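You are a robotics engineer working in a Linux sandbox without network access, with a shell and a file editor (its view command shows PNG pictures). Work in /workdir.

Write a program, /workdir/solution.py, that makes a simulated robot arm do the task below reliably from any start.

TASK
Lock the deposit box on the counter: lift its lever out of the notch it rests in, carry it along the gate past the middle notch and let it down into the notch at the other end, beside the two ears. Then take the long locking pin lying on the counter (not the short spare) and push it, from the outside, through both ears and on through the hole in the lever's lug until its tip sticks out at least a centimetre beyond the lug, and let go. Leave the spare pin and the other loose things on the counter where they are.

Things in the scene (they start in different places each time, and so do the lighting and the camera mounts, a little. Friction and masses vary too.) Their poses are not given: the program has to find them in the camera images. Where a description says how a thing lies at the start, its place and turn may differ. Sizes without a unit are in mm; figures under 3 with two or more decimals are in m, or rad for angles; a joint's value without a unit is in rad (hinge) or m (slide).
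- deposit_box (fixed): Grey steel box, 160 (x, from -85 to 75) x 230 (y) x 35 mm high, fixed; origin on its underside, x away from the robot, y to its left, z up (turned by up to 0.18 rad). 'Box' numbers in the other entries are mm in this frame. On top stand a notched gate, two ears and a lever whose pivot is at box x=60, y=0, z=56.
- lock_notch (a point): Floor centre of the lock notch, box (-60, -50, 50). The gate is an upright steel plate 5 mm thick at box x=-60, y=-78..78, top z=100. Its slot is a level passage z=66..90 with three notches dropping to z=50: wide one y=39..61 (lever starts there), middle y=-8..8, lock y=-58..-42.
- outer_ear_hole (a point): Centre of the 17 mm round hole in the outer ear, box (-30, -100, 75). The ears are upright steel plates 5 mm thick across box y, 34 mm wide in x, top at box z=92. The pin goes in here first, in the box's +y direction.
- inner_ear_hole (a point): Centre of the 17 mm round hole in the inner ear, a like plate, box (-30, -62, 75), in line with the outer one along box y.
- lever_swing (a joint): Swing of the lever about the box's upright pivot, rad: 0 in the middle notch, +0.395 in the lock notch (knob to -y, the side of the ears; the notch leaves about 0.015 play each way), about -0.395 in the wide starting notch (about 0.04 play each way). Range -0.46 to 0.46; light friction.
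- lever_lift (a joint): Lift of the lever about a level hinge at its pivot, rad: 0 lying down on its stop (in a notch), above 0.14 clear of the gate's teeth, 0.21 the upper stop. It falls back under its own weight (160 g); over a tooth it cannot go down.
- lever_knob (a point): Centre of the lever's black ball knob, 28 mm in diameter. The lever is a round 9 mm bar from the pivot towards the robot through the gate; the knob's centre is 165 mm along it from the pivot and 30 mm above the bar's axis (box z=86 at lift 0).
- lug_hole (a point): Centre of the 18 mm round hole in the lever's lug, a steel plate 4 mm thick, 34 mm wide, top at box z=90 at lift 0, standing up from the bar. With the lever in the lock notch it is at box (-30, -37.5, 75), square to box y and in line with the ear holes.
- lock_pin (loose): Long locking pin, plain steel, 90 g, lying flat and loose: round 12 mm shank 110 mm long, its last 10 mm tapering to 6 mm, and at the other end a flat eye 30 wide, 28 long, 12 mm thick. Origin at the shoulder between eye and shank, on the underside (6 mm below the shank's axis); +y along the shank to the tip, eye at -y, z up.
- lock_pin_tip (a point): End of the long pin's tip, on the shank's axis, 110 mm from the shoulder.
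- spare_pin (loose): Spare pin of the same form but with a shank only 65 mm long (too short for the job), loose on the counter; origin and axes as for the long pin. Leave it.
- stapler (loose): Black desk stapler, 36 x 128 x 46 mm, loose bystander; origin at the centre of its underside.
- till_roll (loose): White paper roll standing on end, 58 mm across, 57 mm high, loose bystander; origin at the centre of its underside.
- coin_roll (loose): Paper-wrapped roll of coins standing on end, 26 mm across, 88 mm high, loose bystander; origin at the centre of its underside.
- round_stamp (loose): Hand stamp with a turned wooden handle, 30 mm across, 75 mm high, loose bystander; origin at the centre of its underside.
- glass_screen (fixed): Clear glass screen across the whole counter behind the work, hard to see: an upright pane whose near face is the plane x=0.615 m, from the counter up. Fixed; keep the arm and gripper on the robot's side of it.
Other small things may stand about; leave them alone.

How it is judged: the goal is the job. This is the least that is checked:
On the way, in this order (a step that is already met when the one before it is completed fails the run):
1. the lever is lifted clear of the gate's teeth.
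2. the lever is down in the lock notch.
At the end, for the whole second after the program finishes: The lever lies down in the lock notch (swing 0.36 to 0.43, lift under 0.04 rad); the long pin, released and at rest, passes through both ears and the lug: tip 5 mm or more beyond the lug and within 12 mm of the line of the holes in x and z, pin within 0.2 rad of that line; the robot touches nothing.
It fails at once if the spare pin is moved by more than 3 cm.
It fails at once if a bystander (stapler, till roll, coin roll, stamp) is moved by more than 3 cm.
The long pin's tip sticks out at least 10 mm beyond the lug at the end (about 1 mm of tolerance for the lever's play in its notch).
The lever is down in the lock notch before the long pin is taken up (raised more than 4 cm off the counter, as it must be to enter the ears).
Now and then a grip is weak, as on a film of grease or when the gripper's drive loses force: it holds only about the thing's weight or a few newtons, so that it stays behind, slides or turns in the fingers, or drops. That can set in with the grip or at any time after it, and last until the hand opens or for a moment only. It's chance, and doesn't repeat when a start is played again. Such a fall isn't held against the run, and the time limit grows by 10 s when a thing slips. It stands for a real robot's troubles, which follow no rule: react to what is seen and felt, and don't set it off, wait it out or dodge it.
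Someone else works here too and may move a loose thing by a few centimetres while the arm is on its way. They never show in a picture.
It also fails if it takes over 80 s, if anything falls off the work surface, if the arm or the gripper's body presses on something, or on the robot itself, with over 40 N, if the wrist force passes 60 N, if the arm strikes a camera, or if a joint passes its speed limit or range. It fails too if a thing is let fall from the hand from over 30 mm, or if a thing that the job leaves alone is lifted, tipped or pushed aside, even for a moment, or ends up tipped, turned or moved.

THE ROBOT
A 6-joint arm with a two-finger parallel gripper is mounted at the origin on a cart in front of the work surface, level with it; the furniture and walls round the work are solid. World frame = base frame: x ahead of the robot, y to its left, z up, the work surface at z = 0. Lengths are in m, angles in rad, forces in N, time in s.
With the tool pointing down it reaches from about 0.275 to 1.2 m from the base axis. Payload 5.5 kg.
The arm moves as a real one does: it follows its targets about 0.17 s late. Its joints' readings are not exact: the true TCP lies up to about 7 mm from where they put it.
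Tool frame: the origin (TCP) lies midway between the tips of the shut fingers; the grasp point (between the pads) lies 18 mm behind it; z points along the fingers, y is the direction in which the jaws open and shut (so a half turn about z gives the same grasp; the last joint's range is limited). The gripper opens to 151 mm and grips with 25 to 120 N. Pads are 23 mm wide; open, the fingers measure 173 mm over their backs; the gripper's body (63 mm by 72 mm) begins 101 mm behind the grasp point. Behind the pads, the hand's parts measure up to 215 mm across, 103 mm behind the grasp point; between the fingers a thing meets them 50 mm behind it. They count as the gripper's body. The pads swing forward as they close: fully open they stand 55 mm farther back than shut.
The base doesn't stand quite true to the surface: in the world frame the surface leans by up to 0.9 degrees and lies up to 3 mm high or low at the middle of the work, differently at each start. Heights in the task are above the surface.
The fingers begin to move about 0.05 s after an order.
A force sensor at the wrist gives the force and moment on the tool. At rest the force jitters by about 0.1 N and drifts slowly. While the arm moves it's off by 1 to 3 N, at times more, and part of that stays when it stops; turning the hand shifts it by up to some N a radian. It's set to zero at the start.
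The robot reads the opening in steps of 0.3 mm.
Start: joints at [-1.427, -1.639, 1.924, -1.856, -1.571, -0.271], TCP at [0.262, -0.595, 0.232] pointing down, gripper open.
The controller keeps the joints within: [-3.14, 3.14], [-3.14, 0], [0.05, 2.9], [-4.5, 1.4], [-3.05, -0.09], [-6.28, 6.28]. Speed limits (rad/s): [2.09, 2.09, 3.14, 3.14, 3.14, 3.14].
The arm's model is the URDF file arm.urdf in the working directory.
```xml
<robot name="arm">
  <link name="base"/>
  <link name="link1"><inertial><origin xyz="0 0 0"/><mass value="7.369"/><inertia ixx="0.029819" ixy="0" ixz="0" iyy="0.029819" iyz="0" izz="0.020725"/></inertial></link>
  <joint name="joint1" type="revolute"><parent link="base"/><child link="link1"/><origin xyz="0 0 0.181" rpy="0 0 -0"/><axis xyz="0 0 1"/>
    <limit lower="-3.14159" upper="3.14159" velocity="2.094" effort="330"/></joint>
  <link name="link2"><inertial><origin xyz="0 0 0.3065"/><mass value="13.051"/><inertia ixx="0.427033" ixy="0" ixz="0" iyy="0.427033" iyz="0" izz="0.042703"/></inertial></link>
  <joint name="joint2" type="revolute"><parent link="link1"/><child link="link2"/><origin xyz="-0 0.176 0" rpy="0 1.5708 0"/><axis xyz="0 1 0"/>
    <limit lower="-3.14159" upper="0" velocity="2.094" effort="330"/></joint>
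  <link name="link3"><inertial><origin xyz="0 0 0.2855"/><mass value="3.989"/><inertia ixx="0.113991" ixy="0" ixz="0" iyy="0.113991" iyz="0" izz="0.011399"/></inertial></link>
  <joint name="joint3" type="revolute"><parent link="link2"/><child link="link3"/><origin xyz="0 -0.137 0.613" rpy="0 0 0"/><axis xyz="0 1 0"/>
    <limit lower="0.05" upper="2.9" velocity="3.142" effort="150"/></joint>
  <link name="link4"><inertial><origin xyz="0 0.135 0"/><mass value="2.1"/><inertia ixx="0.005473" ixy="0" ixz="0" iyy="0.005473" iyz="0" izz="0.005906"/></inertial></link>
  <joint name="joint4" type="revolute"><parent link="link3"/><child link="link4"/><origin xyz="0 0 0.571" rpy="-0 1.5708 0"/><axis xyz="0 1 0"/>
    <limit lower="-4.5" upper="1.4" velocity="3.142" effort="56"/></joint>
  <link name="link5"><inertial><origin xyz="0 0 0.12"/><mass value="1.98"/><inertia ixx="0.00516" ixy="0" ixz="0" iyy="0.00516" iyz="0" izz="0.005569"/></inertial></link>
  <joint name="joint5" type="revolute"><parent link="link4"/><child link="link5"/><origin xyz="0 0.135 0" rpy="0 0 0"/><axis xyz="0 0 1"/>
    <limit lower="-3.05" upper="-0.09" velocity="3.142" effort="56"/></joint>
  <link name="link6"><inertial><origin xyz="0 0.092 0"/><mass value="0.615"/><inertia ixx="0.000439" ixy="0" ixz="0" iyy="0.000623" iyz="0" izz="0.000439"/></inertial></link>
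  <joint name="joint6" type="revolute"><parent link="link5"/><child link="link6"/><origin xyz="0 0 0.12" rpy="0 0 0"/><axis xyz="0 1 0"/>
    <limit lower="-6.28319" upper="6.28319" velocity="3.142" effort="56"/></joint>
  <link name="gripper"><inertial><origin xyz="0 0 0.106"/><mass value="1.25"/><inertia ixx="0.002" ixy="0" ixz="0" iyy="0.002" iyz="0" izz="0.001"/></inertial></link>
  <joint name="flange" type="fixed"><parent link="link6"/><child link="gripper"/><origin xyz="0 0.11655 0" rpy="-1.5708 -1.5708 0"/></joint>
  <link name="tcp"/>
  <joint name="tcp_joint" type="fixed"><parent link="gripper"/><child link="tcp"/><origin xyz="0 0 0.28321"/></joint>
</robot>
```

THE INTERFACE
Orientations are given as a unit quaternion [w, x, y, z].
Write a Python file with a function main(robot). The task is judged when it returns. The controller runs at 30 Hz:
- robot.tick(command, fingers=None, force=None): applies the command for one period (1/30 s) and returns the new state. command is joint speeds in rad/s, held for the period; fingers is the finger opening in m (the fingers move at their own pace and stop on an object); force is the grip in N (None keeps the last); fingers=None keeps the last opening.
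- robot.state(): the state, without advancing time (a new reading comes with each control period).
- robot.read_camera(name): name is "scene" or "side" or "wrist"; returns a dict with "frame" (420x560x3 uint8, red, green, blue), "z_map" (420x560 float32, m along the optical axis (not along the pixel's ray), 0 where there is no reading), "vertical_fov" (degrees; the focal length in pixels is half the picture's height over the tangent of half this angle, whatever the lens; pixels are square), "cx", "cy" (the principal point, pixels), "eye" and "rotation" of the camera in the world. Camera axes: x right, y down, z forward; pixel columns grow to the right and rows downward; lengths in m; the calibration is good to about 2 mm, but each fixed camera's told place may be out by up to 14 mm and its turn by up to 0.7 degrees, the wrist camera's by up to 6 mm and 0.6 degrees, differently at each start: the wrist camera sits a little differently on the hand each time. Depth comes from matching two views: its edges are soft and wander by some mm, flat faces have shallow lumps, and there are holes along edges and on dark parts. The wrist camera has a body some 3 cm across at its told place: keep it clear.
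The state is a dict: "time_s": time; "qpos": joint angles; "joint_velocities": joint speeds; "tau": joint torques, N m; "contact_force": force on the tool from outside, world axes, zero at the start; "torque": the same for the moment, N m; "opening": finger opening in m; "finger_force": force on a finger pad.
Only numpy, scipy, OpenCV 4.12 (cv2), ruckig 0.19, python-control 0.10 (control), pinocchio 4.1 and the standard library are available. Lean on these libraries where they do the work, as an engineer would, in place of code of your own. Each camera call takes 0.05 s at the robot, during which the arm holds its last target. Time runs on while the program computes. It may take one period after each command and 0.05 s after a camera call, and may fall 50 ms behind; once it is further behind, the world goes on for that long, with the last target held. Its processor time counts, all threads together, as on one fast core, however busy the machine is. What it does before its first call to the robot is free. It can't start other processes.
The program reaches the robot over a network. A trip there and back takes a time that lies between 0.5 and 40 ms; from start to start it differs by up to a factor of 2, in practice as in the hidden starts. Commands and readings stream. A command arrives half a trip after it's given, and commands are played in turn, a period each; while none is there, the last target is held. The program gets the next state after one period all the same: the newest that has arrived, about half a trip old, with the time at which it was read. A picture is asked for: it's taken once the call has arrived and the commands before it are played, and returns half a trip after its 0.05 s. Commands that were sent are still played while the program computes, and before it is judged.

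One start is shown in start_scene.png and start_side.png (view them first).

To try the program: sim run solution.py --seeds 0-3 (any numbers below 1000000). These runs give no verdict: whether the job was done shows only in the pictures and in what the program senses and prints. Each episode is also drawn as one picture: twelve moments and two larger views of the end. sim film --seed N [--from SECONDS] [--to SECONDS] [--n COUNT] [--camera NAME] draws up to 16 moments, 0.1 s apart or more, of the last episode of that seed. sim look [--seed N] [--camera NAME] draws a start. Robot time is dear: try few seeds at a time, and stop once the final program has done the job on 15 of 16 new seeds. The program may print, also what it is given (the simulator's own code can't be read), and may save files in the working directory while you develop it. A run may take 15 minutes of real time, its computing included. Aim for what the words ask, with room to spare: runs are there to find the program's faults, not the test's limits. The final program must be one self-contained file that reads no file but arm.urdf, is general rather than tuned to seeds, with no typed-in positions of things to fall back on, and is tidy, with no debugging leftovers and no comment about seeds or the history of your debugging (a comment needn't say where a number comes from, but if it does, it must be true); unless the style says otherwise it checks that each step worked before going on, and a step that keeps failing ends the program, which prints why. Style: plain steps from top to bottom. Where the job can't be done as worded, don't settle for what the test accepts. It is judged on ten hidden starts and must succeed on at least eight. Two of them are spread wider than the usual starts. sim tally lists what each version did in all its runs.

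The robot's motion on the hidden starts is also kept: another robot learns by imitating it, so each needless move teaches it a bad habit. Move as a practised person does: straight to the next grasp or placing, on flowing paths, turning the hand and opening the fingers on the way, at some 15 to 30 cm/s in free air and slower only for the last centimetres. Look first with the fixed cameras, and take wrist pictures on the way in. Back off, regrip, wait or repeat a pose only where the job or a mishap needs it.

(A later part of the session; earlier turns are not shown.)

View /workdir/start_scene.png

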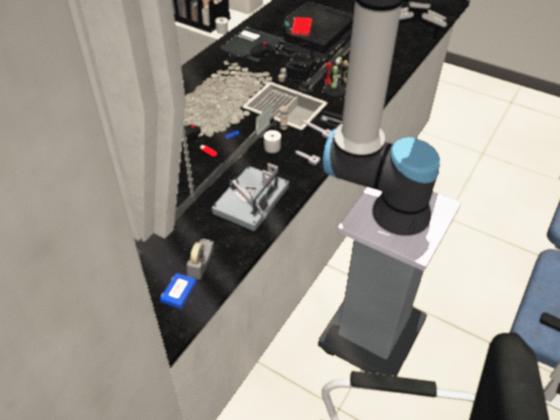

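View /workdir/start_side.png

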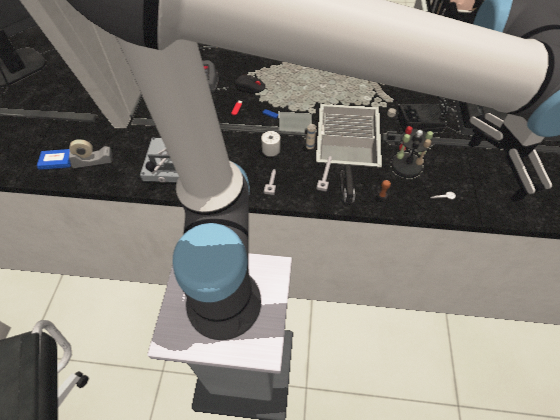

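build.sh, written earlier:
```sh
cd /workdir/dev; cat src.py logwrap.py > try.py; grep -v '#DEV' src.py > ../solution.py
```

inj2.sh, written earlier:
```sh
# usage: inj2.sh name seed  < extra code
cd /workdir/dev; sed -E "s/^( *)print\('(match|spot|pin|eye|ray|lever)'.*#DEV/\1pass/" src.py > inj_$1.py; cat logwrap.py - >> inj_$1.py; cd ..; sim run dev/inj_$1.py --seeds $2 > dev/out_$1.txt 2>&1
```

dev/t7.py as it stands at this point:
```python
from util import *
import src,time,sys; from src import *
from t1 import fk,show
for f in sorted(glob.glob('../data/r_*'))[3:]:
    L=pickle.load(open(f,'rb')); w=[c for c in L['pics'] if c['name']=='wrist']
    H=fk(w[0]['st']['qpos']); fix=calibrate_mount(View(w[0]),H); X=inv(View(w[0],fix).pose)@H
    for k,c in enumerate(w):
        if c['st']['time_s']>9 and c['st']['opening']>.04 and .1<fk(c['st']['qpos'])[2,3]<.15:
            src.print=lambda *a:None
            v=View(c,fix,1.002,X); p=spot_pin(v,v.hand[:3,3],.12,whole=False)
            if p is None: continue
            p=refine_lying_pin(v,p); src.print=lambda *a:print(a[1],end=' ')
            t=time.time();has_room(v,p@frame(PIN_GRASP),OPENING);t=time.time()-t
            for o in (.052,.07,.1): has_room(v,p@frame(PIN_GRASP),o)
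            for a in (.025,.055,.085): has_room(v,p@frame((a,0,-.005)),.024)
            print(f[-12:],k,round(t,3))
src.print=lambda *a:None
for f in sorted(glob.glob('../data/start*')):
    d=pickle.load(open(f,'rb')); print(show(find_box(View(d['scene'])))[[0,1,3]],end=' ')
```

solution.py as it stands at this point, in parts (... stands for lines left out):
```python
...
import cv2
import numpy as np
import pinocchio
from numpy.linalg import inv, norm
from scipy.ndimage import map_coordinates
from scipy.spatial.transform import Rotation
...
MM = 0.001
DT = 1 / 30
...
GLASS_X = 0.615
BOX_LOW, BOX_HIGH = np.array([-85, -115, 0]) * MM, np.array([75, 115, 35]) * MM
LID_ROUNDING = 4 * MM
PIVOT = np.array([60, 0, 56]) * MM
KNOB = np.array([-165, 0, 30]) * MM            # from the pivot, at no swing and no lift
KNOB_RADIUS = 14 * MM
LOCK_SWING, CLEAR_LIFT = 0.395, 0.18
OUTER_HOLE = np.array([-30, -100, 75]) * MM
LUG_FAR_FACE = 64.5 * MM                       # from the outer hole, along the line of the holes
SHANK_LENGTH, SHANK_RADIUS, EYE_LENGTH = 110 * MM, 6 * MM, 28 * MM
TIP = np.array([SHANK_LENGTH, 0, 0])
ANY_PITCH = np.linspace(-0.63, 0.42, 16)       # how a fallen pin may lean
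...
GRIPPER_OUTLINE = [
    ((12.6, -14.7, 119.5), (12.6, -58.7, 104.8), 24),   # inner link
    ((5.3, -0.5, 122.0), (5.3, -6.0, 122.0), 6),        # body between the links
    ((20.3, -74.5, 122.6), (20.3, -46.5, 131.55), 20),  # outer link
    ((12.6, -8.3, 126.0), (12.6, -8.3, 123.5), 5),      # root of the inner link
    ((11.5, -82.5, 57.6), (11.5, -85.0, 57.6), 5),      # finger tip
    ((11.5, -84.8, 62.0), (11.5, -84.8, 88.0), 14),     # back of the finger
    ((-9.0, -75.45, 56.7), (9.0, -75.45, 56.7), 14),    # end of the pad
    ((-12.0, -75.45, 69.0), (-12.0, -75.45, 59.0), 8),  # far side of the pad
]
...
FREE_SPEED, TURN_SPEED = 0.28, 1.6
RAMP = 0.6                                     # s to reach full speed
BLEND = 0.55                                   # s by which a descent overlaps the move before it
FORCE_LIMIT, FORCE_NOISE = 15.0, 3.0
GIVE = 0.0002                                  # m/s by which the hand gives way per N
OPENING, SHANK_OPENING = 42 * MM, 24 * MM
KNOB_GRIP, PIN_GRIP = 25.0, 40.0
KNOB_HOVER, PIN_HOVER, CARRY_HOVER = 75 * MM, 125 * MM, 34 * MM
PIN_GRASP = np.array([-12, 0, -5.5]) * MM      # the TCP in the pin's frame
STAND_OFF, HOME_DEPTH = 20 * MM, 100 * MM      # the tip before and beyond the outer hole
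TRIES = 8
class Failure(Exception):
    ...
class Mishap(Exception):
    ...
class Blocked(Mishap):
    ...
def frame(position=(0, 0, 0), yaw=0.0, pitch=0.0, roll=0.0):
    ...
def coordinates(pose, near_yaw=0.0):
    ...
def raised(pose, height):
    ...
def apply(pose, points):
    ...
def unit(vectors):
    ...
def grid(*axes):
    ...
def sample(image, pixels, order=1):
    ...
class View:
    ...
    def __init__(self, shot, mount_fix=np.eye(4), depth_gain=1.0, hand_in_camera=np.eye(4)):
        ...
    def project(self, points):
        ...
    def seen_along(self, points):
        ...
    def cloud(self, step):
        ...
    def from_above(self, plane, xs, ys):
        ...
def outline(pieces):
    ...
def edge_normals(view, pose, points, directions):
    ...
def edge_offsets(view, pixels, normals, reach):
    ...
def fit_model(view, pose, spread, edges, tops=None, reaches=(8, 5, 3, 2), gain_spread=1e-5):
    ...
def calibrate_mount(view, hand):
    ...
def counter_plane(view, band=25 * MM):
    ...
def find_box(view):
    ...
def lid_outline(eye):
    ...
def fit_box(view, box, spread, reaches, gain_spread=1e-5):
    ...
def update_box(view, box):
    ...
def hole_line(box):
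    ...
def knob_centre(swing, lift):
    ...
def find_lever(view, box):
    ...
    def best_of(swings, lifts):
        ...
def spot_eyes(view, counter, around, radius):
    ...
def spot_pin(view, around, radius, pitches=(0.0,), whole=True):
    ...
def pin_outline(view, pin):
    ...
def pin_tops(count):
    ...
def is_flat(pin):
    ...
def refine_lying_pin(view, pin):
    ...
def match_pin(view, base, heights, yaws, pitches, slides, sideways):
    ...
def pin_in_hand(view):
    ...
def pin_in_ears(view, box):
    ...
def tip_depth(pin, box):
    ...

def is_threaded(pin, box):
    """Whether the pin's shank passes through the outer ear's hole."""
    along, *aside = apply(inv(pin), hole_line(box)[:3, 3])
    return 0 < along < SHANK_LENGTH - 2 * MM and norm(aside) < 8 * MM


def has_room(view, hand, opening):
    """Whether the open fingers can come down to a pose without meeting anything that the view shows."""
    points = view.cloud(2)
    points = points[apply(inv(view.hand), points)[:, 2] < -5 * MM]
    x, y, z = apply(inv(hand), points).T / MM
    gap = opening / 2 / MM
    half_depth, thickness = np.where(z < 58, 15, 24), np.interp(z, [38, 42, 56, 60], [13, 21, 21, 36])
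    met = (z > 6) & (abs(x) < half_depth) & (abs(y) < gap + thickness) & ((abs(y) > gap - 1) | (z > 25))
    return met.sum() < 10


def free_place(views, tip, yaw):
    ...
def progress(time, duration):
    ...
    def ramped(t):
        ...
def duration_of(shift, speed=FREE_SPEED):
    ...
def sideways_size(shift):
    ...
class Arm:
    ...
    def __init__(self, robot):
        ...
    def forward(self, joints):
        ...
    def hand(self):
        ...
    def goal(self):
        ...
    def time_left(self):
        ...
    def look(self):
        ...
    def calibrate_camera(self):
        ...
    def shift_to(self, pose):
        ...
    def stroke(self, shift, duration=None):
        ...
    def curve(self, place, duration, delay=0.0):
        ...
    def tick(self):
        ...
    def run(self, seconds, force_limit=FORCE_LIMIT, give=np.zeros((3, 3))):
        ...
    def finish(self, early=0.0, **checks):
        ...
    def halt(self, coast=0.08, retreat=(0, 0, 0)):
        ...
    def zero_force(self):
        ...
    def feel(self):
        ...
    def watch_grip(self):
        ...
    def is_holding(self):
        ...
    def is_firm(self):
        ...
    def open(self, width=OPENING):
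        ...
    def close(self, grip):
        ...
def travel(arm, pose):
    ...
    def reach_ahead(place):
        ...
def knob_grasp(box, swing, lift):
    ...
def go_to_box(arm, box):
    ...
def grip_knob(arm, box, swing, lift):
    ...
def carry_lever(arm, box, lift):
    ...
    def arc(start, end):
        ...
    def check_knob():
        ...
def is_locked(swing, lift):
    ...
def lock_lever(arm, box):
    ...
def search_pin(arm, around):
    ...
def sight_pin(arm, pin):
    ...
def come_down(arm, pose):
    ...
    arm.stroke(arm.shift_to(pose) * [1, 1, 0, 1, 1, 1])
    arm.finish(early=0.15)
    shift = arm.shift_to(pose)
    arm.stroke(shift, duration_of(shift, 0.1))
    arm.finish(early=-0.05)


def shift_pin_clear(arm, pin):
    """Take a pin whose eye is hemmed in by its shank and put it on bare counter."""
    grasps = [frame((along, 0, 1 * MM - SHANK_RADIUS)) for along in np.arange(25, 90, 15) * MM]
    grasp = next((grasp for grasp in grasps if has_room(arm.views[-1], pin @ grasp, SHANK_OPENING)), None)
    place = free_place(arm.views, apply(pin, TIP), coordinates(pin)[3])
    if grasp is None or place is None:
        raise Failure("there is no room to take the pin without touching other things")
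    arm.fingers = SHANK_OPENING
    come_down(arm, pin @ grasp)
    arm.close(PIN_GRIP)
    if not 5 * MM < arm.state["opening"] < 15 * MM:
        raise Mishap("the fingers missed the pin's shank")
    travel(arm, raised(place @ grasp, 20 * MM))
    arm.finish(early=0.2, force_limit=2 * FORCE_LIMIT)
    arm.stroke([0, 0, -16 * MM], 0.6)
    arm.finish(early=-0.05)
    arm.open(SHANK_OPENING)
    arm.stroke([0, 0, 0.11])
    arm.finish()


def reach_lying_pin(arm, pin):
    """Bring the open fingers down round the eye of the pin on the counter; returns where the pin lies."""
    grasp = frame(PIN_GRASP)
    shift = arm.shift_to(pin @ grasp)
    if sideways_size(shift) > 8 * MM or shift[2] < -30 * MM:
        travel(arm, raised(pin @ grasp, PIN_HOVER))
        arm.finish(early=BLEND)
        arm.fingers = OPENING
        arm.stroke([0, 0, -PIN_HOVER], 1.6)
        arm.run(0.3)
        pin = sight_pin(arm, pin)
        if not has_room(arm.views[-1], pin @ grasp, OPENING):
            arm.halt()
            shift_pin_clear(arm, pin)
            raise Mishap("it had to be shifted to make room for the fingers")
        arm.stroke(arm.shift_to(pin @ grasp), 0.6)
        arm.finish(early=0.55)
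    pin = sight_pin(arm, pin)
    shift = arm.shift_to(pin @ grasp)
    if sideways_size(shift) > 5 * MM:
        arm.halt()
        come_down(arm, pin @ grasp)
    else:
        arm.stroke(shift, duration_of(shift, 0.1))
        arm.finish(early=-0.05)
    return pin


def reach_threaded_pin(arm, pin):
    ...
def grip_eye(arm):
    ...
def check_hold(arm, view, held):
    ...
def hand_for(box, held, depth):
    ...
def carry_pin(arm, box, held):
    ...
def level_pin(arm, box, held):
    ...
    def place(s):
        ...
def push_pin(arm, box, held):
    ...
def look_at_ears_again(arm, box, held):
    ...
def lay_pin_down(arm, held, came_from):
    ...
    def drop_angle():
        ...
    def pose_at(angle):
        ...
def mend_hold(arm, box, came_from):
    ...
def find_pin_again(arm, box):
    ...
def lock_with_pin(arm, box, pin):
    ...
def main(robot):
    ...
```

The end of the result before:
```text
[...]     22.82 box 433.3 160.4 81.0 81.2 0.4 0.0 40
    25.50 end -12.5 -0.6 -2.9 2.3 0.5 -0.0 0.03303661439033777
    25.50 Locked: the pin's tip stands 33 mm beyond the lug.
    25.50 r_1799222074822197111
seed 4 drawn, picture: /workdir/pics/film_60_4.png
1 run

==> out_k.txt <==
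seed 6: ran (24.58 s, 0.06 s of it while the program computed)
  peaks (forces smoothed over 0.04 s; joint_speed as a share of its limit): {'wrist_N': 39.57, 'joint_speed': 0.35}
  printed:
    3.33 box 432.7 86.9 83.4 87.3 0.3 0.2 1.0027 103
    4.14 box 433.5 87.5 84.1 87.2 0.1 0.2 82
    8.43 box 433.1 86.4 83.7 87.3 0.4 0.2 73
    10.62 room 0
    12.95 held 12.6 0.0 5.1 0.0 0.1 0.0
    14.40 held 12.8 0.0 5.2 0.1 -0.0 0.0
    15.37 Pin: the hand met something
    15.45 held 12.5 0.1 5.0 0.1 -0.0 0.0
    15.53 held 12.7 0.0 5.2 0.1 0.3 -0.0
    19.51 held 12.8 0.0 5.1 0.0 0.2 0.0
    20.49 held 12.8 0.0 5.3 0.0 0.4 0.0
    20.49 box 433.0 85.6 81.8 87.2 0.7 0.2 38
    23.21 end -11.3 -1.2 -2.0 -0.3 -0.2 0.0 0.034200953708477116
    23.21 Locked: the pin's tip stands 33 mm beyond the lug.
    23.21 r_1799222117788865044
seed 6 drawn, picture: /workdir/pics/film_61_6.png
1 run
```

```bash
cd /workdir; sim film --seed 5 --from 16.8 --to 18.6 --camera wrist --n 8
```

View /workdir/pics/film_59_5.png

View /workdir/pics/part_2_5.png

```text
picture: /workdir/pics/part_2_5.png
```

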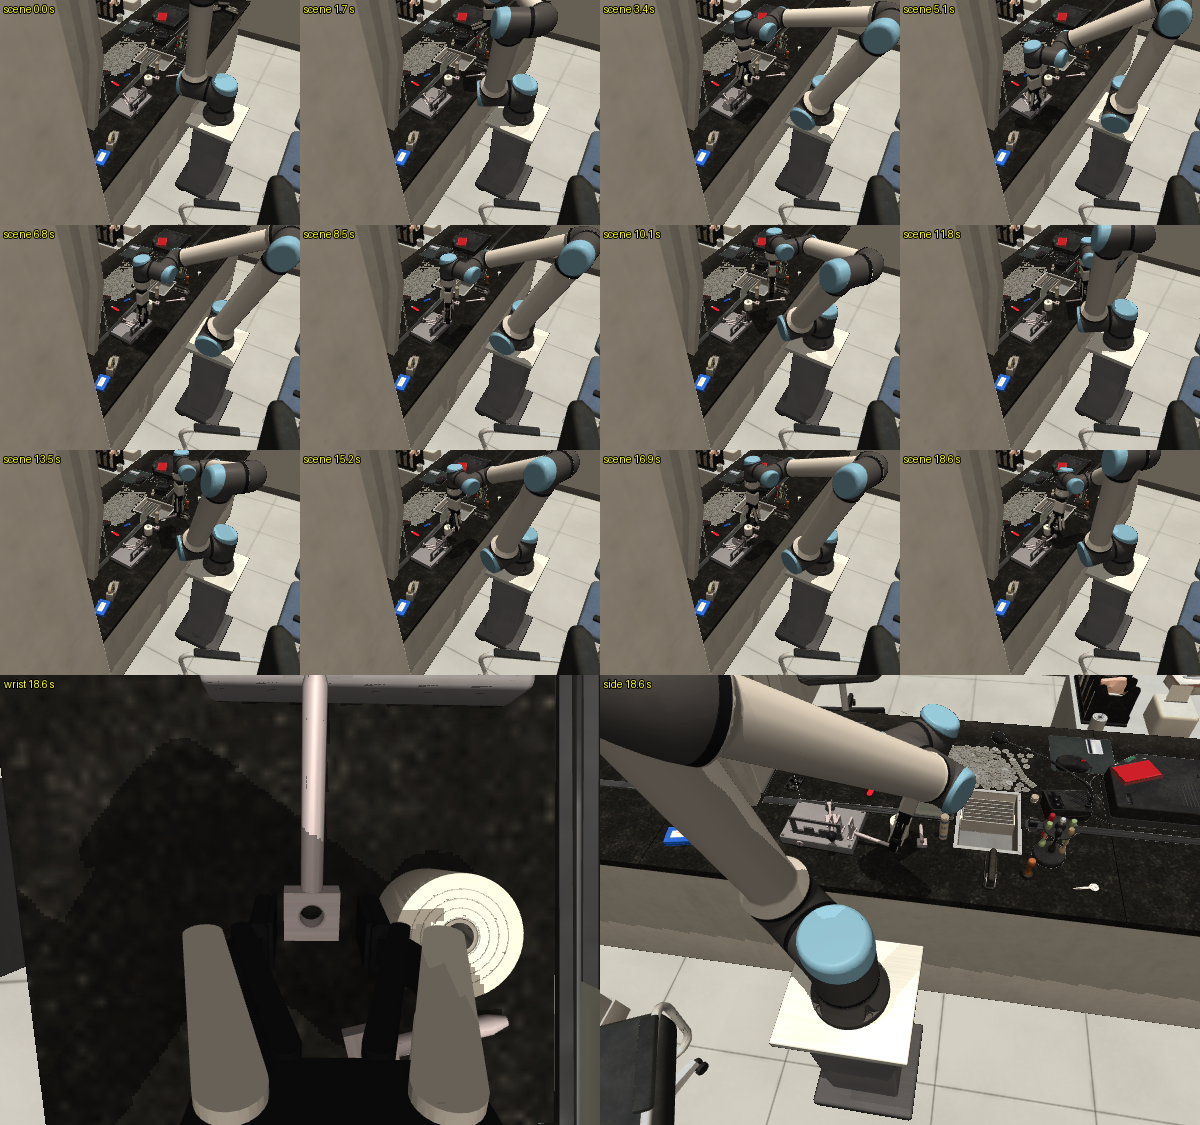

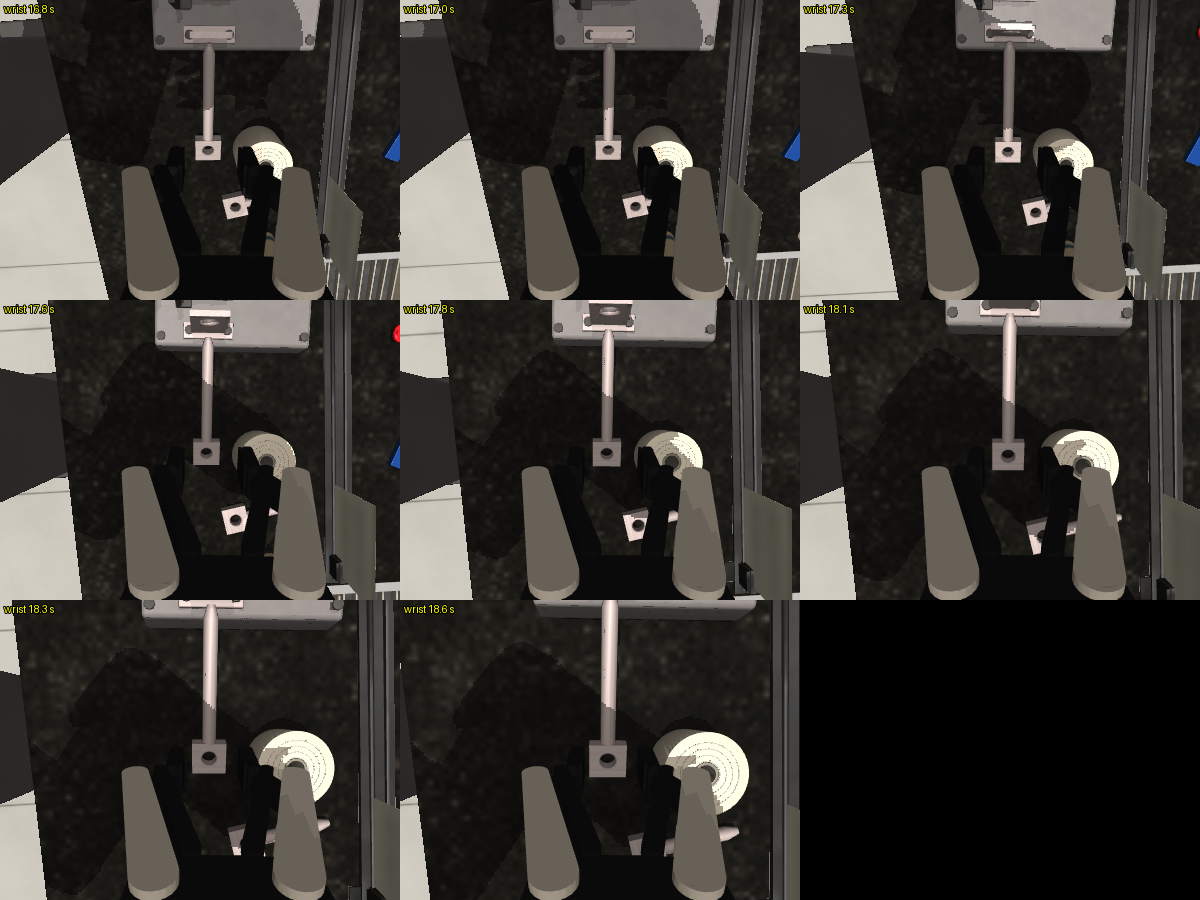

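```bash
cd /workdir/dev; python3 - <<'E'
s=open('src.py').read()
def rep(a,b):
    global s
    assert s.count(a)==1,(s.count(a),a); s=s.replace(a,b)
def between(a,b,new):
    global s
    i=s.index(a); j=s.index(b); s=s[:i]+new+s[j:]
between("def has_room(","    gap = opening / 2 / MM",'''def obstacles(views):
    """Points of all that the last view shows, and of the tall things that the fingers may hide in it."""
    clouds = []
    for view in views:
        points = view.cloud(2 if view is views[-1] else 4)
        _, beside, above_tips = apply(inv(view.hand), points).T
        tall_and_not_the_pin = (points[:, 2] > 30 * MM) & (abs(beside) > 25 * MM)
        clouds.append(points[(above_tips < -5 * MM) & (tall_and_not_the_pin | (view is views[-1]))])
    return np.vstack(clouds)


def has_room(points, hand, opening):
    """Whether the open fingers and their links can come down to a pose without meeting the points."""
    x, y, z = apply(inv(hand), points).T / MM
''')
rep("def shift_pin_clear(arm, pin):","def shift_pin_clear(arm, pin, in_the_way):")
rep("has_room(arm.views[-1], pin @ grasp, SHANK_OPENING)","has_room(in_the_way, pin @ grasp, SHANK_OPENING)")
rep("        if not has_room(arm.views[-1], pin @ grasp, OPENING):","        in_the_way = obstacles(arm.views)\n        if not has_room(in_the_way, pin @ grasp, OPENING):")
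rep("shift_pin_clear(arm, pin)\n","shift_pin_clear(arm, pin, in_the_way)\n")
rep("met = (z > 6) &","met = (z > 6) & (z < 110) &")
open('src.py','w').write(s)
s=open('t7.py').read().split("src.print=lambda *a:None\nfor f in sorted(glob.glob('../data/start")[0]
s=s.replace("t=time.time();has_room(v,","V=[View(c,fix,1.002,X) for c in w[1:k]]+[v];t=time.time();v=obstacles(V);has_room(v,")
open('t7.py','w').write(s)
E
sh build.sh; OMP_NUM_THREADS=1 python3 t7.py
drop(){ cat <<F
_I={'t0':None,'arm':None}
_push=push_pin
def push_pin(arm,*a):
    if _I['t0'] is None: _I['t0']=arm.state['time_s']
    return _push(arm,*a)
def _inject(st,fingers,force,L):
    if _I['t0'] and fingers==0 and $1<st['time_s']-_I['t0']<$1+.3: return .036,force
    return fingers,force
F
}
drop 1.35 | sh inj2.sh i 5; cat out_i.txt
```

```text
0 0 0 0 0 0 0 94083197.pkl 6 0.014
0 0 0 0 0 0 0 71271068.pkl 5 0.011
0 5 34 164 0 0 0 72843385.pkl 5 0.012
0 0 0 0 0 0 0 97796164.pkl 6 0.012
0 0 0 0 0 0 0 81682752.pkl 5 0.011
0 0 0 0 0 0 0 64420626.pkl 5 0.01
0 0 0 0 0 0 0 84632004.pkl 7 0.014
0 0 0 0 0 0 0 27801519.pkl 7 0.014
0 0 0 0 0 0 0 09871144.pkl 7 0.014
0 0 1 1 0 0 0 05091856.pkl 7 0.013
0 0 0 15 0 0 0 51200483.pkl 7 0.016
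0 0 0 0 0 0 0 66113229.pkl 7 0.014
0 0 0 0 0 0 0 66113229.pkl 8 0.016
0 0 0 0 0 0 0 66113229.pkl 9 0.017
0 0 0 0 0 0 0 27681270.pkl 7 0.012
0 0 0 0 0 0 0 31523921.pkl 7 0.013
0 0 0 12 0 0 0 14623400.pkl 10 0.019
0 0 0 0 0 0 0 79190969.pkl 7 0.014
0 0 0 0 0 0 0 42267308.pkl 7 0.015
0 0 0 1 0 0 0 29650201.pkl 10 0.02
0 0 0 0 0 0 0 91934378.pkl 10 0.02
0 0 0 0 0 0 0 69913435.pkl 7 0.014
0 0 0 0 0 0 0 22197111.pkl 8 0.016
0 0 0 0 0 0 0 22197111.pkl 9 0.017
0 0 0 0 0 0 0 22197111.pkl 10 0.021
0 0 0 0 0 0 0 88865044.pkl 7 0.014
seed 5: ran (31.03 s, 0.22 s of it while the program computed)
  peaks (forces smoothed over 0.04 s; joint_speed as a share of its limit): {'wrist_N': 16.45, 'joint_speed': 0.35}
  printed:
    3.34 box 478.2 95.2 80.2 85.4 -0.3 -0.3 1.0043 98
    4.16 box 478.6 95.6 81.7 85.4 -0.4 -0.4 80
    8.49 box 478.1 94.1 80.9 85.3 -0.4 -0.3 72
    10.57 room 0
    12.90 held 12.6 -0.0 5.4 0.0 0.2 -0.0
    14.24 held 12.7 -0.0 5.4 0.0 0.4 0.0
    15.22 held 12.4 -0.0 5.0 0.0 -0.0 0.0
    15.22 box 478.4 94.1 79.2 85.3 -0.4 -0.3 2
    15.85 Pin: the grip slipped
    16.85 end -113.2 -1.3 -62.9 0.9 -15.8 -0.0 -0.08059963973293065
    17.33 room 69
    17.53 room 0
    22.20 Pin: it had to be shifted to make room for the fingers
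    22.55 end -150.6 17.2 -70.7 0.9 0.3 0.0 -0.10449665301844523
    23.12 room 0
    25.42 held 12.6 -0.0 5.3 -0.0 0.2 -0.0
    26.00 held 12.6 -0.0 5.4 -0.0 0.3 -0.0
    26.98 held 12.5 -0.0 5.3 -0.0 0.1 -0.0
    26.98 box 478.3 94.1 79.3 85.3 -0.4 -0.3 2
    29.66 end -11.2 -0.4 -3.3 2.3 0.1 -0.0 0.03426309697477681
    29.66 Locked: the pin's tip stands 34 mm beyond the lug.
    29.66 r_1799222201792922748
seed 5 drawn, picture: /workdir/pics/film_62_5.png
1 run
```

```bash
cd /workdir; sed -n '/^# -* the arm/,$p' solution.py; python3 -m pyflakes solution.py 2>&1 | head; awk 'length>125' solution.py; wc -l solution.py
```

```text
# ---------------------------------------------------------------- the arm

def progress(time, duration):
    """Share of a stroke done: it speeds up and slows down smoothly, and cruises if it is long."""
    ramp, time = min(RAMP, duration / 2), np.clip(time, 0, duration)

    def ramped(t):
        return (t - ramp / np.pi * np.sin(np.pi * t / ramp)) / 2 if t < ramp else t - ramp / 2

    cruise = duration - ramp
    return ramped(time) / cruise if time < duration / 2 else 1 - ramped(duration - time) / cruise


def duration_of(shift, speed=FREE_SPEED):
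    """Time for a stroke over a shift in (x, y, z, yaw, pitch, roll)."""
    cruise = max(norm(shift[:3]) / speed, norm(shift[3:]) / TURN_SPEED)
    return max(0.4, cruise + RAMP if cruise > RAMP else 2 * np.sqrt(cruise * RAMP))


def sideways_size(shift):
    """About how far a shift moves the fingers, height apart."""
    return norm(shift * [1, 1, 0, 0.06, 0.06, 0.06])


class Arm:
    """Moves the hand by overlapping strokes, so that one movement flows into the next."""

    def __init__(self, robot):
        self.model = pinocchio.buildModelFromUrdf("arm.urdf")
        self.data = self.model.createData()
        self.tcp = self.model.getFrameId("tcp")
        self.robot = robot
        self.state = robot.state()
        self.joints = np.array(self.state["qpos"])
        self.rest = coordinates(self.hand)     # the target, without the strokes still under way
        self.strokes = []                      # (path, start, duration); path maps 0..1 to a shift
        self.clock = 0.0
        self.fingers, self.grip = None, None
        self.force_zero, self.grip_felt = np.zeros(3), None
        self.mount_fix, self.depth_gain, self.hand_in_camera = np.eye(4), 1.0, np.eye(4)
        self.views = []

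    def forward(self, joints):
        pinocchio.framesForwardKinematics(self.model, self.data, joints)
        return self.data.oMf[self.tcp].homogeneous @ np.diag([1.0, -1, -1, 1])

    @property
    def hand(self):
        return self.forward(np.array(self.state["qpos"]))

    @property
    def goal(self):
        return self.rest + sum(path(1.0) for path, _, _ in self.strokes)

    @property
    def time_left(self):
        return max([start + duration - self.clock for _, start, duration in self.strokes], default=0.0)

    def look(self):
        self.views.append(View(self.robot.read_camera("wrist"), self.mount_fix, self.depth_gain, self.hand_in_camera))
        return self.views[-1]

    def calibrate_camera(self):
        """Find where the wrist camera really sits. The hand must be still and wide open."""
        view = View(self.robot.read_camera("wrist"))
        self.mount_fix = calibrate_mount(view, self.hand)
        self.hand_in_camera = inv(view.pose @ self.mount_fix) @ self.hand

    def shift_to(self, pose):
        """The shift from the present goal to a pose, by the shorter turn that the last joint allows."""
        return coordinates(pose, np.clip(self.goal[3], -2.0, 2.0)) - self.goal

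    def stroke(self, shift, duration=None):
        """Add a straight stroke to those under way."""
        shift = np.r_[shift, np.zeros(6 - len(shift))]
        self.curve(lambda s: s * shift, duration or duration_of(shift))

    def curve(self, place, duration, delay=0.0):
        """Add a stroke with the shape of place(0..1), a function that gives hand coordinates."""
        start = place(0.0)
        self.strokes.append((lambda s: place(s) - start, self.clock + delay, duration))

    def tick(self):
        self.clock += DT
        self.rest = self.rest + sum(path(1.0) for path, start, duration in self.strokes if start + duration <= self.clock)
        self.strokes = [stroke for stroke in self.strokes if stroke[1] + stroke[2] > self.clock]
        target = self.rest + sum(path(progress(self.clock - start, duration)) for path, start, duration in self.strokes)
        wanted, joints = frame(target[:3], *target[3:]), self.joints
        for _ in range(3):
            now = self.forward(joints)
            error = np.r_[wanted[:3, 3] - now[:3, 3], pinocchio.log3(wanted[:3, :3] @ now[:3, :3].T)]
            jacobian = pinocchio.computeFrameJacobian(self.model, self.data, joints, self.tcp, pinocchio.LOCAL_WORLD_ALIGNED)
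            joints = joints + np.linalg.solve(jacobian, error)
        speeds = (joints - self.joints) / DT
        speeds /= max(1.0, (abs(speeds) / (0.85 * self.model.velocityLimit)).max())
        self.joints = self.joints + speeds * DT
        self.state = self.robot.tick(speeds, self.fingers, self.grip)

    def run(self, seconds, force_limit=FORCE_LIMIT, give=np.zeros((3, 3))):
        """Go on for a while; stop short with a Mishap if the hand meets something or its grip changes.

        give: a matrix that says in which directions the hand gives way to the force on it.
        """
        for _ in range(round(seconds / DT)):
            self.tick()
            force = self.state["contact_force"] - self.force_zero
            if norm(force) > force_limit:
                self.halt(coast=0.0, retreat=2 * MM * unit(force))
                raise Blocked("the hand met something")
            if self.grip_felt is not None and (abs(self.feel() - self.grip_felt) > [1.5 * MM, 5.0]).any():
                self.halt()
                raise Mishap("the grip slipped")
            self.rest[:3] += GIVE * DT * (1 - FORCE_NOISE / max(norm(force), FORCE_NOISE)) * (give @ force)

    def finish(self, early=0.0, **checks):
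        """Run the strokes until `early` seconds before their end."""
        self.run(self.time_left - early, **checks)

    def halt(self, coast=0.08, retreat=(0, 0, 0)):
        """Drop the strokes and stop the hand where it will be in `coast` seconds, shifted by `retreat`."""
        yaw = self.rest[3] + sum(path(progress(self.clock - start, duration))[3] for path, start, duration in self.strokes)
        self.rest = coordinates(self.forward(self.state["qpos"] + coast * self.state["joint_velocities"]), yaw)
        self.rest[:3] += retreat
        self.strokes, self.grip_felt = [], None
        for _ in range(6):
            self.tick()

    def zero_force(self):
        self.force_zero = np.array(self.state["contact_force"])

    def feel(self):
        return np.array([self.state["opening"], self.state["finger_force"]])

    def watch_grip(self):
        """From now on, until the hand stops short or opens, any change in the grip is a Mishap."""
        self.grip_felt = self.feel()

    @property
    def is_holding(self):
        """Whether the shut fingers have something as wide as the knob or the pin's eye between them."""
        return self.fingers == 0 and 22 * MM < self.state["opening"] < 33 * MM

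    @property
    def is_firm(self):
        return self.is_holding and self.state["finger_force"] > 0.85 * self.grip

    def open(self, width=OPENING):
        self.fingers, self.grip_felt = width, None
        for _ in range(30):
            self.tick()
            if self.state["opening"] > width - 3 * MM:
                break

    def close(self, grip):
        """Shut the fingers until they stop."""
        self.zero_force()
        self.fingers, self.grip = 0.0, grip
        openings = []
        while len(openings) < 8 or (openings[-4] - openings[-1] > 0.4 * MM and len(openings) < 45):
            self.run(DT, force_limit=np.inf, give=np.eye(3))
            openings.append(self.state["opening"])


def travel(arm, pose):
    """Start a move to a pose: first up if it lies higher, then over, bowed away from the glass if need be."""
    def reach_ahead(place):
        return place[0] + max(0.125 * np.cos(place[3]), 0.06)

    shift, delay = arm.shift_to(pose), 0.0
    if shift[2] > 10 * MM:
        arm.stroke([0, 0, shift[2]])
        shift[2], delay = 0.0, 0.45 * arm.time_left
    start = arm.goal
    limit = max(GLASS_X - 20 * MM, reach_ahead(start), reach_ahead(start + shift))
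    bow = max(0, *[(reach_ahead(start + s * shift) - limit) / (4 * s * (1 - s)) for s in np.arange(0.1, 1, 0.1)])
    arm.curve(lambda s: s * shift - 4 * s * (1 - s) * np.array([bow, 0, 0, 0, 0, 0]), duration_of(shift), delay)


# ---------------------------------------------------------------- step 1: over to the box

def knob_grasp(box, swing, lift):
    """The hand's pose with the knob between its pads, set a little back to keep clear of the gate."""
    return box @ frame(knob_centre(swing, lift), swing) @ frame((-3 * MM, 0, -18 * MM))


def go_to_box(arm, box):
    """Swing over the counter to above the knob; returns the exact box and the long pin, if it showed."""
    shift = arm.shift_to(raised(knob_grasp(box, -LOCK_SWING, 0), KNOB_HOVER))
    duration = duration_of(shift)
    arm.curve(lambda s: s * shift + 4 * s * (1 - s) * np.array([0.07, 0, 0.03, 0, 0, 0]), duration)
    for share_left in (0.62, 0.48, 0.36):
        arm.finish(early=share_left * duration)
        view = arm.look()
        pin = spot_pin(view, view.eye + [0, 0.08, 0], 0.3)
        if pin is not None:
            break
    arm.fingers = OPENING
    arm.finish(early=0.75)
    box, arm.depth_gain, matched = fit_box(arm.look(), box, [0.02, 0.02, 0.01, 0.02, 0.02, 0.06],
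                                           (30, 20, 10, 5, 3, 2), gain_spread=0.005)
    if matched < 40:
        raise Failure("the wrist camera does not show the box where the scene camera saw it")
    arm.stroke(arm.shift_to(raised(knob_grasp(box, -LOCK_SWING, 0), KNOB_HOVER)), 0.7)
    arm.finish(early=BLEND)
    return box, pin


# ---------------------------------------------------------------- step 2: the lever

def grip_knob(arm, box, swing, lift):
    """Come down on the knob from above it and grip it; returns the box and the lever's lift."""
    shift = arm.shift_to(knob_grasp(box, swing, lift))
    arm.stroke(shift, max(0.95, duration_of(shift, 0.11)))
    arm.run(BLEND)
    view = arm.look()
    box = update_box(view, box)
    swing, lift = find_lever(view, box)
    arm.stroke(arm.shift_to(knob_grasp(box, swing, lift)), 0.4)
    arm.finish()
    arm.close(KNOB_GRIP)
    if not arm.is_holding:
        raise Mishap("the fingers missed the knob")
    return box, lift


def carry_lever(arm, box, lift):
    """Lift the held lever, swing it along the gate and let it down into the lock notch."""
    x, y, hand_height = apply(inv(box), arm.goal[:3]) - PIVOT
    swing = np.arctan2(-y, -x)
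    knob_over_hand = knob_centre(swing, lift)[2] - PIVOT[2] - hand_height

    def arc(start, end):
        return lambda s: coordinates(knob_grasp(box, *(np.array(start) + s * np.subtract(end, start))))

    def check_knob():
        view = arm.look()
        knob = knob_centre(*find_lever(view, box))
        if knob[2] < apply(inv(box), view.hand[:3, 3])[2] + knob_over_hand - 4 * MM:
            arm.halt()
            raise Mishap("the knob has sunk in the fingers")

    arm.watch_grip()
    if abs(LOCK_SWING - swing) > 0.01:
        arm.curve(arc((swing, lift), (swing, CLEAR_LIFT)), 0.7)
        arm.curve(arc((swing, CLEAR_LIFT), (LOCK_SWING, CLEAR_LIFT)), 0.7 + 1.4 * abs(LOCK_SWING - swing), delay=0.4)
        arm.run(0.65, give=np.eye(3))
        check_knob()
        arm.finish(early=0.2, give=np.eye(3))
        check_knob()
        lift = CLEAR_LIFT
    arm.curve(arc((LOCK_SWING, lift), (LOCK_SWING, 0.015)), 0.8)
    arm.finish(early=-0.05, give=np.eye(3))


def is_locked(swing, lift):
    return swing > LOCK_SWING - 0.05 and lift < 0.04


def lock_lever(arm, box):
    swing, lift = -LOCK_SWING, 0.0
    for _ in range(TRIES):
        try:
            if not arm.is_holding:
                box, lift = grip_knob(arm, box, swing, lift)
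            carry_lever(arm, box, lift)
        except Mishap as trouble:
            print("Lever:", trouble)
            if arm.is_firm and not isinstance(trouble, Blocked):
                swing, lift = find_lever(arm.look(), box)
                if lift > 0.135 and apply(inv(arm.hand) @ box, knob_centre(swing, lift))[2] > 10 * MM:
                    continue
        arm.open()
        view = arm.look()
        box = update_box(view, box)
        swing, lift = find_lever(view, box)
        arm.zero_force()
        if is_locked(swing, lift):
            return box
        if norm(arm.shift_to(knob_grasp(box, swing, lift))[:2]) > 12 * MM:
            travel(arm, raised(knob_grasp(box, swing, 0), KNOB_HOVER))
            arm.finish(early=BLEND / 2)
    raise Failure("the lever would not go into the lock notch")


# ---------------------------------------------------------------- step 3: the pin

def search_pin(arm, around):
    """Look down on the counter at a point, then to either side of it, until the long pin shows."""
    for aside in (0.0, 0.15, -0.15, -0.3):
        place = np.array([np.clip(around[0], 0.38, 0.47), around[1] + aside, 0.2])
        travel(arm, frame(place, arm.goal[3]))
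        arm.finish()
        pin = spot_pin(arm.look(), place, 0.3, ANY_PITCH)
        if pin is not None:
            return pin
    raise Failure("the long pin is not to be found")


def sight_pin(arm, pin):
    """A fresh pose of the pin on the counter, which someone may have moved."""
    view = arm.look()
    seen = spot_pin(view, apply(pin, (-EYE_LENGTH / 2, 0, 0)), 0.07, [coordinates(pin)[4]], whole=False)
    if seen is None:
        arm.halt()
        raise Mishap("the pin is not where it was")
    return refine_lying_pin(view, seen)


def come_down(arm, pose):
    """From a standstill: line the fingers up with a pose, then lower them to it."""
    arm.stroke(arm.shift_to(pose) * [1, 1, 0, 1, 1, 1])
    arm.finish(early=0.15)
    shift = arm.shift_to(pose)
    arm.stroke(shift, duration_of(shift, 0.1))
    arm.finish(early=-0.05)


def shift_pin_clear(arm, pin, in_the_way):
    """Take a pin whose eye is hemmed in by its shank and put it on bare counter."""
    grasps = [frame((along, 0, 1 * MM - SHANK_RADIUS)) for along in np.arange(25, 90, 15) * MM]
    grasp = next((grasp for grasp in grasps if has_room(in_the_way, pin @ grasp, SHANK_OPENING)), None)
    place = free_place(arm.views, apply(pin, TIP), coordinates(pin)[3])
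    if grasp is None or place is None:
        raise Failure("there is no room to take the pin without touching other things")
    arm.fingers = SHANK_OPENING
    come_down(arm, pin @ grasp)
    arm.close(PIN_GRIP)
    if not 5 * MM < arm.state["opening"] < 15 * MM:
        raise Mishap("the fingers missed the pin's shank")
    travel(arm, raised(place @ grasp, 20 * MM))
    arm.finish(early=0.2, force_limit=2 * FORCE_LIMIT)
    arm.stroke([0, 0, -16 * MM], 0.6)
    arm.finish(early=-0.05)
    arm.open(SHANK_OPENING)
    arm.stroke([0, 0, 0.11])
    arm.finish()


def reach_lying_pin(arm, pin):
    """Bring the open fingers down round the eye of the pin on the counter; returns where the pin lies."""
    grasp = frame(PIN_GRASP)
    shift = arm.shift_to(pin @ grasp)
    if sideways_size(shift) > 8 * MM or shift[2] < -30 * MM:
        travel(arm, raised(pin @ grasp, PIN_HOVER))
        arm.finish(early=BLEND)
        arm.fingers = OPENING
        arm.stroke([0, 0, -PIN_HOVER], 1.6)
        arm.run(0.3)
        pin = sight_pin(arm, pin)
        in_the_way = obstacles(arm.views)
        if not has_room(in_the_way, pin @ grasp, OPENING):
            arm.halt()
            shift_pin_clear(arm, pin, in_the_way)
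            raise Mishap("it had to be shifted to make room for the fingers")
        arm.stroke(arm.shift_to(pin @ grasp), 0.6)
        arm.finish(early=0.55)
    pin = sight_pin(arm, pin)
    shift = arm.shift_to(pin @ grasp)
    if sideways_size(shift) > 5 * MM:
        arm.halt()
        come_down(arm, pin @ grasp)
    else:
        arm.stroke(shift, duration_of(shift, 0.1))
        arm.finish(early=-0.05)
    return pin


def reach_threaded_pin(arm, pin):
    """Bring the open fingers round the eye of a pin that was left part of the way in."""
    travel(arm, pin @ frame(PIN_GRASP + [0, 0, 35 * MM]))
    arm.finish(early=0.15)
    arm.stroke(arm.shift_to(pin @ frame(PIN_GRASP)), 1.0)
    arm.finish(early=-0.05)


def grip_eye(arm):
    """Grip the pin's eye; returns the pin's pose in the hand."""
    arm.close(PIN_GRIP)
    if not arm.is_firm:
        raise Mishap("the fingers have no firm hold of its eye")
    return frame(-PIN_GRASP)


def check_hold(arm, view, held):
    """The pin's exact pose in the hand, provided that it hasn't moved there."""
    seen = pin_in_hand(view)
    if seen is None or norm(apply(seen, TIP) - apply(held, TIP)) > 4 * MM:
        arm.halt()
        raise Mishap("the pin has moved in the fingers")
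    return seen


def hand_for(box, held, depth):
    """The hand's pose that puts the held pin on the line of the holes, its tip at a depth."""
    return hole_line(box) @ frame((depth - SHANK_LENGTH, 0, 0)) @ inv(held)


def carry_pin(arm, box, held):
    """Lift the pin over what stands about and bring its tip before the outer ear."""
    before_ear = hand_for(box, held, -STAND_OFF)
    arm.watch_grip()
    if norm(arm.shift_to(before_ear)[:4] * [1, 1, 0.5, 0.12]) > 30 * MM:
        travel(arm, raised(before_ear, CARRY_HOVER))
        arm.run(0.5, force_limit=2 * FORCE_LIMIT)
        held = check_hold(arm, arm.look(), held)
        if arm.time_left > BLEND + 0.9:
            arm.run((arm.time_left - BLEND) / 2 + 0.2)
            held = check_hold(arm, arm.look(), held)
        arm.finish(early=BLEND)
    arm.stroke(arm.shift_to(before_ear), BLEND + 0.25)
    arm.finish(early=0.3)
    held = check_hold(arm, arm.look(), held)
    arm.stroke(arm.shift_to(hand_for(box, held, -STAND_OFF)), 0.4)
    return held


def level_pin(arm, box, held):
    """Turn a threaded pin about the outer hole until it lies on the line of the holes."""
    pin = arm.hand @ held
    along = frame((tip_depth(pin, box) - SHANK_LENGTH, 0, 0))
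    askew = coordinates(inv(hole_line(box)) @ pin @ inv(along))

    def place(s):
        left = (1 - s) * askew
        return coordinates(hole_line(box) @ frame(left[:3], *left[3:]) @ along @ inv(held), np.pi / 2)

    arm.watch_grip()
    arm.curve(place, 0.4 + 2.5 * norm(askew[3:]))
    arm.finish(give=np.eye(3))


def push_pin(arm, box, held):
    """Push the pin home along the line of the holes, giving way sideways to what it touches."""
    axis = hole_line(box)[:3, 0]
    sideways, between_ears = np.eye(3) - np.outer(axis, axis), 24 * MM
    arm.zero_force()
    if arm.shift_to(hand_for(box, held, between_ears))[:3] @ axis > 10 * MM:
        arm.stroke(arm.shift_to(hand_for(box, held, between_ears)), 1.3)
        arm.finish(early=0.4, give=sideways)
        view = arm.look()
        held, box = check_hold(arm, view, held), update_box(view, box)
        arm.stroke(arm.shift_to(hand_for(box, held, between_ears)), 0.4)
    shift = arm.shift_to(hand_for(box, held, HOME_DEPTH))
    arm.stroke(shift, duration_of(shift, 0.07))
    arm.finish(early=-0.05, give=sideways)


def look_at_ears_again(arm, box, held):
    """After a blocked push: draw the pin out, measure the box from above the ears and come back."""
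    arm.stroke(arm.shift_to(hand_for(box, held, -STAND_OFF)), 1.4)
    arm.finish(force_limit=3 * FORCE_LIMIT, give=np.eye(3))
    travel(arm, raised(hand_for(box, held, 70 * MM), 45 * MM))
    arm.finish()
    box = fit_box(arm.look(), box, [6 * MM] * 3 + [0.01] * 3, (16, 8, 4, 2))[0]
    travel(arm, raised(hand_for(box, held, -STAND_OFF), 45 * MM))
    arm.finish(early=0.15)
    return box


def lay_pin_down(arm, held, came_from):
    """Lay a pin that has turned in the fingers on bare counter: tip first, then back and down."""
    def drop_angle():
        x, _, z = apply(held, TIP)
        return np.arctan2(-z, x) + arm.goal[4]

    length, tip = norm(apply(held, TIP)), apply(arm.hand @ held, TIP)
    is_near = norm(arm.hand[:2, 3] - apply(came_from, PIN_GRASP)[:2]) < 25 * MM
    place = None if is_near else free_place(arm.views, tip, arm.goal[3])
    place = came_from if place is None else place
    eye_clear = inv(held)[2, 3] + 7 * MM

    def pose_at(angle):
        lead = length * (1 - np.cos(angle)) + 8 * MM * angle
        return place @ frame((SHANK_LENGTH - length + lead, 0, eye_clear + length * np.sin(angle)))

    angle = np.clip(drop_angle(), 0.0, np.pi / 2)
    tip_shift = apply(pose_at(angle), (length * np.cos(angle), 0, 0)) - tip
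    if norm(tip_shift[:2]) > 30 * MM:
        travel(arm, raised(pose_at(angle), 0.1))
        arm.finish()
        held = pin_in_hand(arm.look())
        if held is None:
            return
        angle = np.clip(drop_angle(), 0.0, np.pi / 2)
    shift = arm.shift_to(pose_at(angle))
    arm.stroke(shift, duration_of(shift, 0.15))
    arm.finish(early=0.15)
    arm.curve(lambda s: coordinates(pose_at((1 - s) * angle), coordinates(place)[3]), 0.4 + 1.6 * angle)
    arm.finish(early=-0.1, give=np.eye(3))


def mend_hold(arm, box, came_from):
    """After a mishap: the pin's pose in the hand if it is fit to go on with. If not, the pin is laid down."""
    held = pin_in_hand(arm.look()) if arm.is_holding else None
    if held is None or is_threaded(arm.hand @ held, box):
        return held
    if arm.is_firm and abs(coordinates(held)[4]) < 0.3 and inv(held)[2, 3] < 0:
        earlier, held = held, pin_in_hand(arm.look())
        if held is None or abs(apply(held, TIP) - apply(earlier, TIP))[2] < 2 * MM:
            return held
    if (arm.hand @ held)[2, 3] > came_from[2, 3] + 10 * MM:
        try:
            lay_pin_down(arm, held, came_from)
        except Blocked:
            print("Pin: it touched down early")
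    return None


def find_pin_again(arm, box):
    """Open the hand and see where the pin is now."""
    arm.open()
    if 30 * MM < arm.hand[2, 3] < 0.1:
        arm.stroke([0, 0, 55 * MM])
        arm.finish(force_limit=3 * FORCE_LIMIT)
    arm.zero_force()
    view = arm.look()
    pin = pin_in_ears(view, box)
    if pin is None:
        pin = spot_pin(view, arm.hand[:3, 3], 0.15, ANY_PITCH)
    return search_pin(arm, apply(arm.hand, (20 * MM, 0, 0))) if pin is None else pin


def lock_with_pin(arm, box, pin):
    if pin is None:
        pin = search_pin(arm, arm.views[0].eye + [0, 0.2, 0])
    came_from, held = pin, None
    for _ in range(TRIES):
        try:
            if held is None:
                if is_threaded(pin, box):
                    reach_threaded_pin(arm, pin)
                else:
                    pin = reach_lying_pin(arm, pin)
                    came_from = pin if is_flat(pin) else came_from
                held = grip_eye(arm)
            if is_threaded(arm.hand @ held, box):
                level_pin(arm, box, held)
            else:
                held = carry_pin(arm, box, held)
            push_pin(arm, box, held)
        except Mishap as trouble:
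            print("Pin:", trouble)
            held = mend_hold(arm, box, came_from)
            if held is not None:
                at_ears = norm(apply(arm.hand @ held, TIP) - hole_line(box)[:3, 3]) < LUG_FAR_FACE + 10 * MM
                if isinstance(trouble, Blocked) and at_ears:
                    box = look_at_ears_again(arm, box, held)
                continue
        pin, held = find_pin_again(arm, box), None
        if is_threaded(pin, box) and tip_depth(pin, box) > LUG_FAR_FACE + 18 * MM:
            return pin
    raise Failure("the pin would not go through the ears and the lug")


def main(robot):
    arm = Arm(robot)
    try:
        box = find_box(View(robot.read_camera("scene")))
        arm.calibrate_camera()
        box, pin = go_to_box(arm, box)
        box = lock_lever(arm, box)
        pin = lock_with_pin(arm, box, pin)
        if not is_locked(*find_lever(arm.views[-1], box)):
            raise Failure("the pin is in, but the lever is not down in the lock notch")
        print(f"Locked: the pin's tip stands {(tip_depth(pin, box) - LUG_FAR_FACE) / MM:.0f} mm beyond the lug.")
    except (Failure, Mishap) as reason:
        arm.halt()
        print("Stopped:", reason)
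1087 solution.py
```

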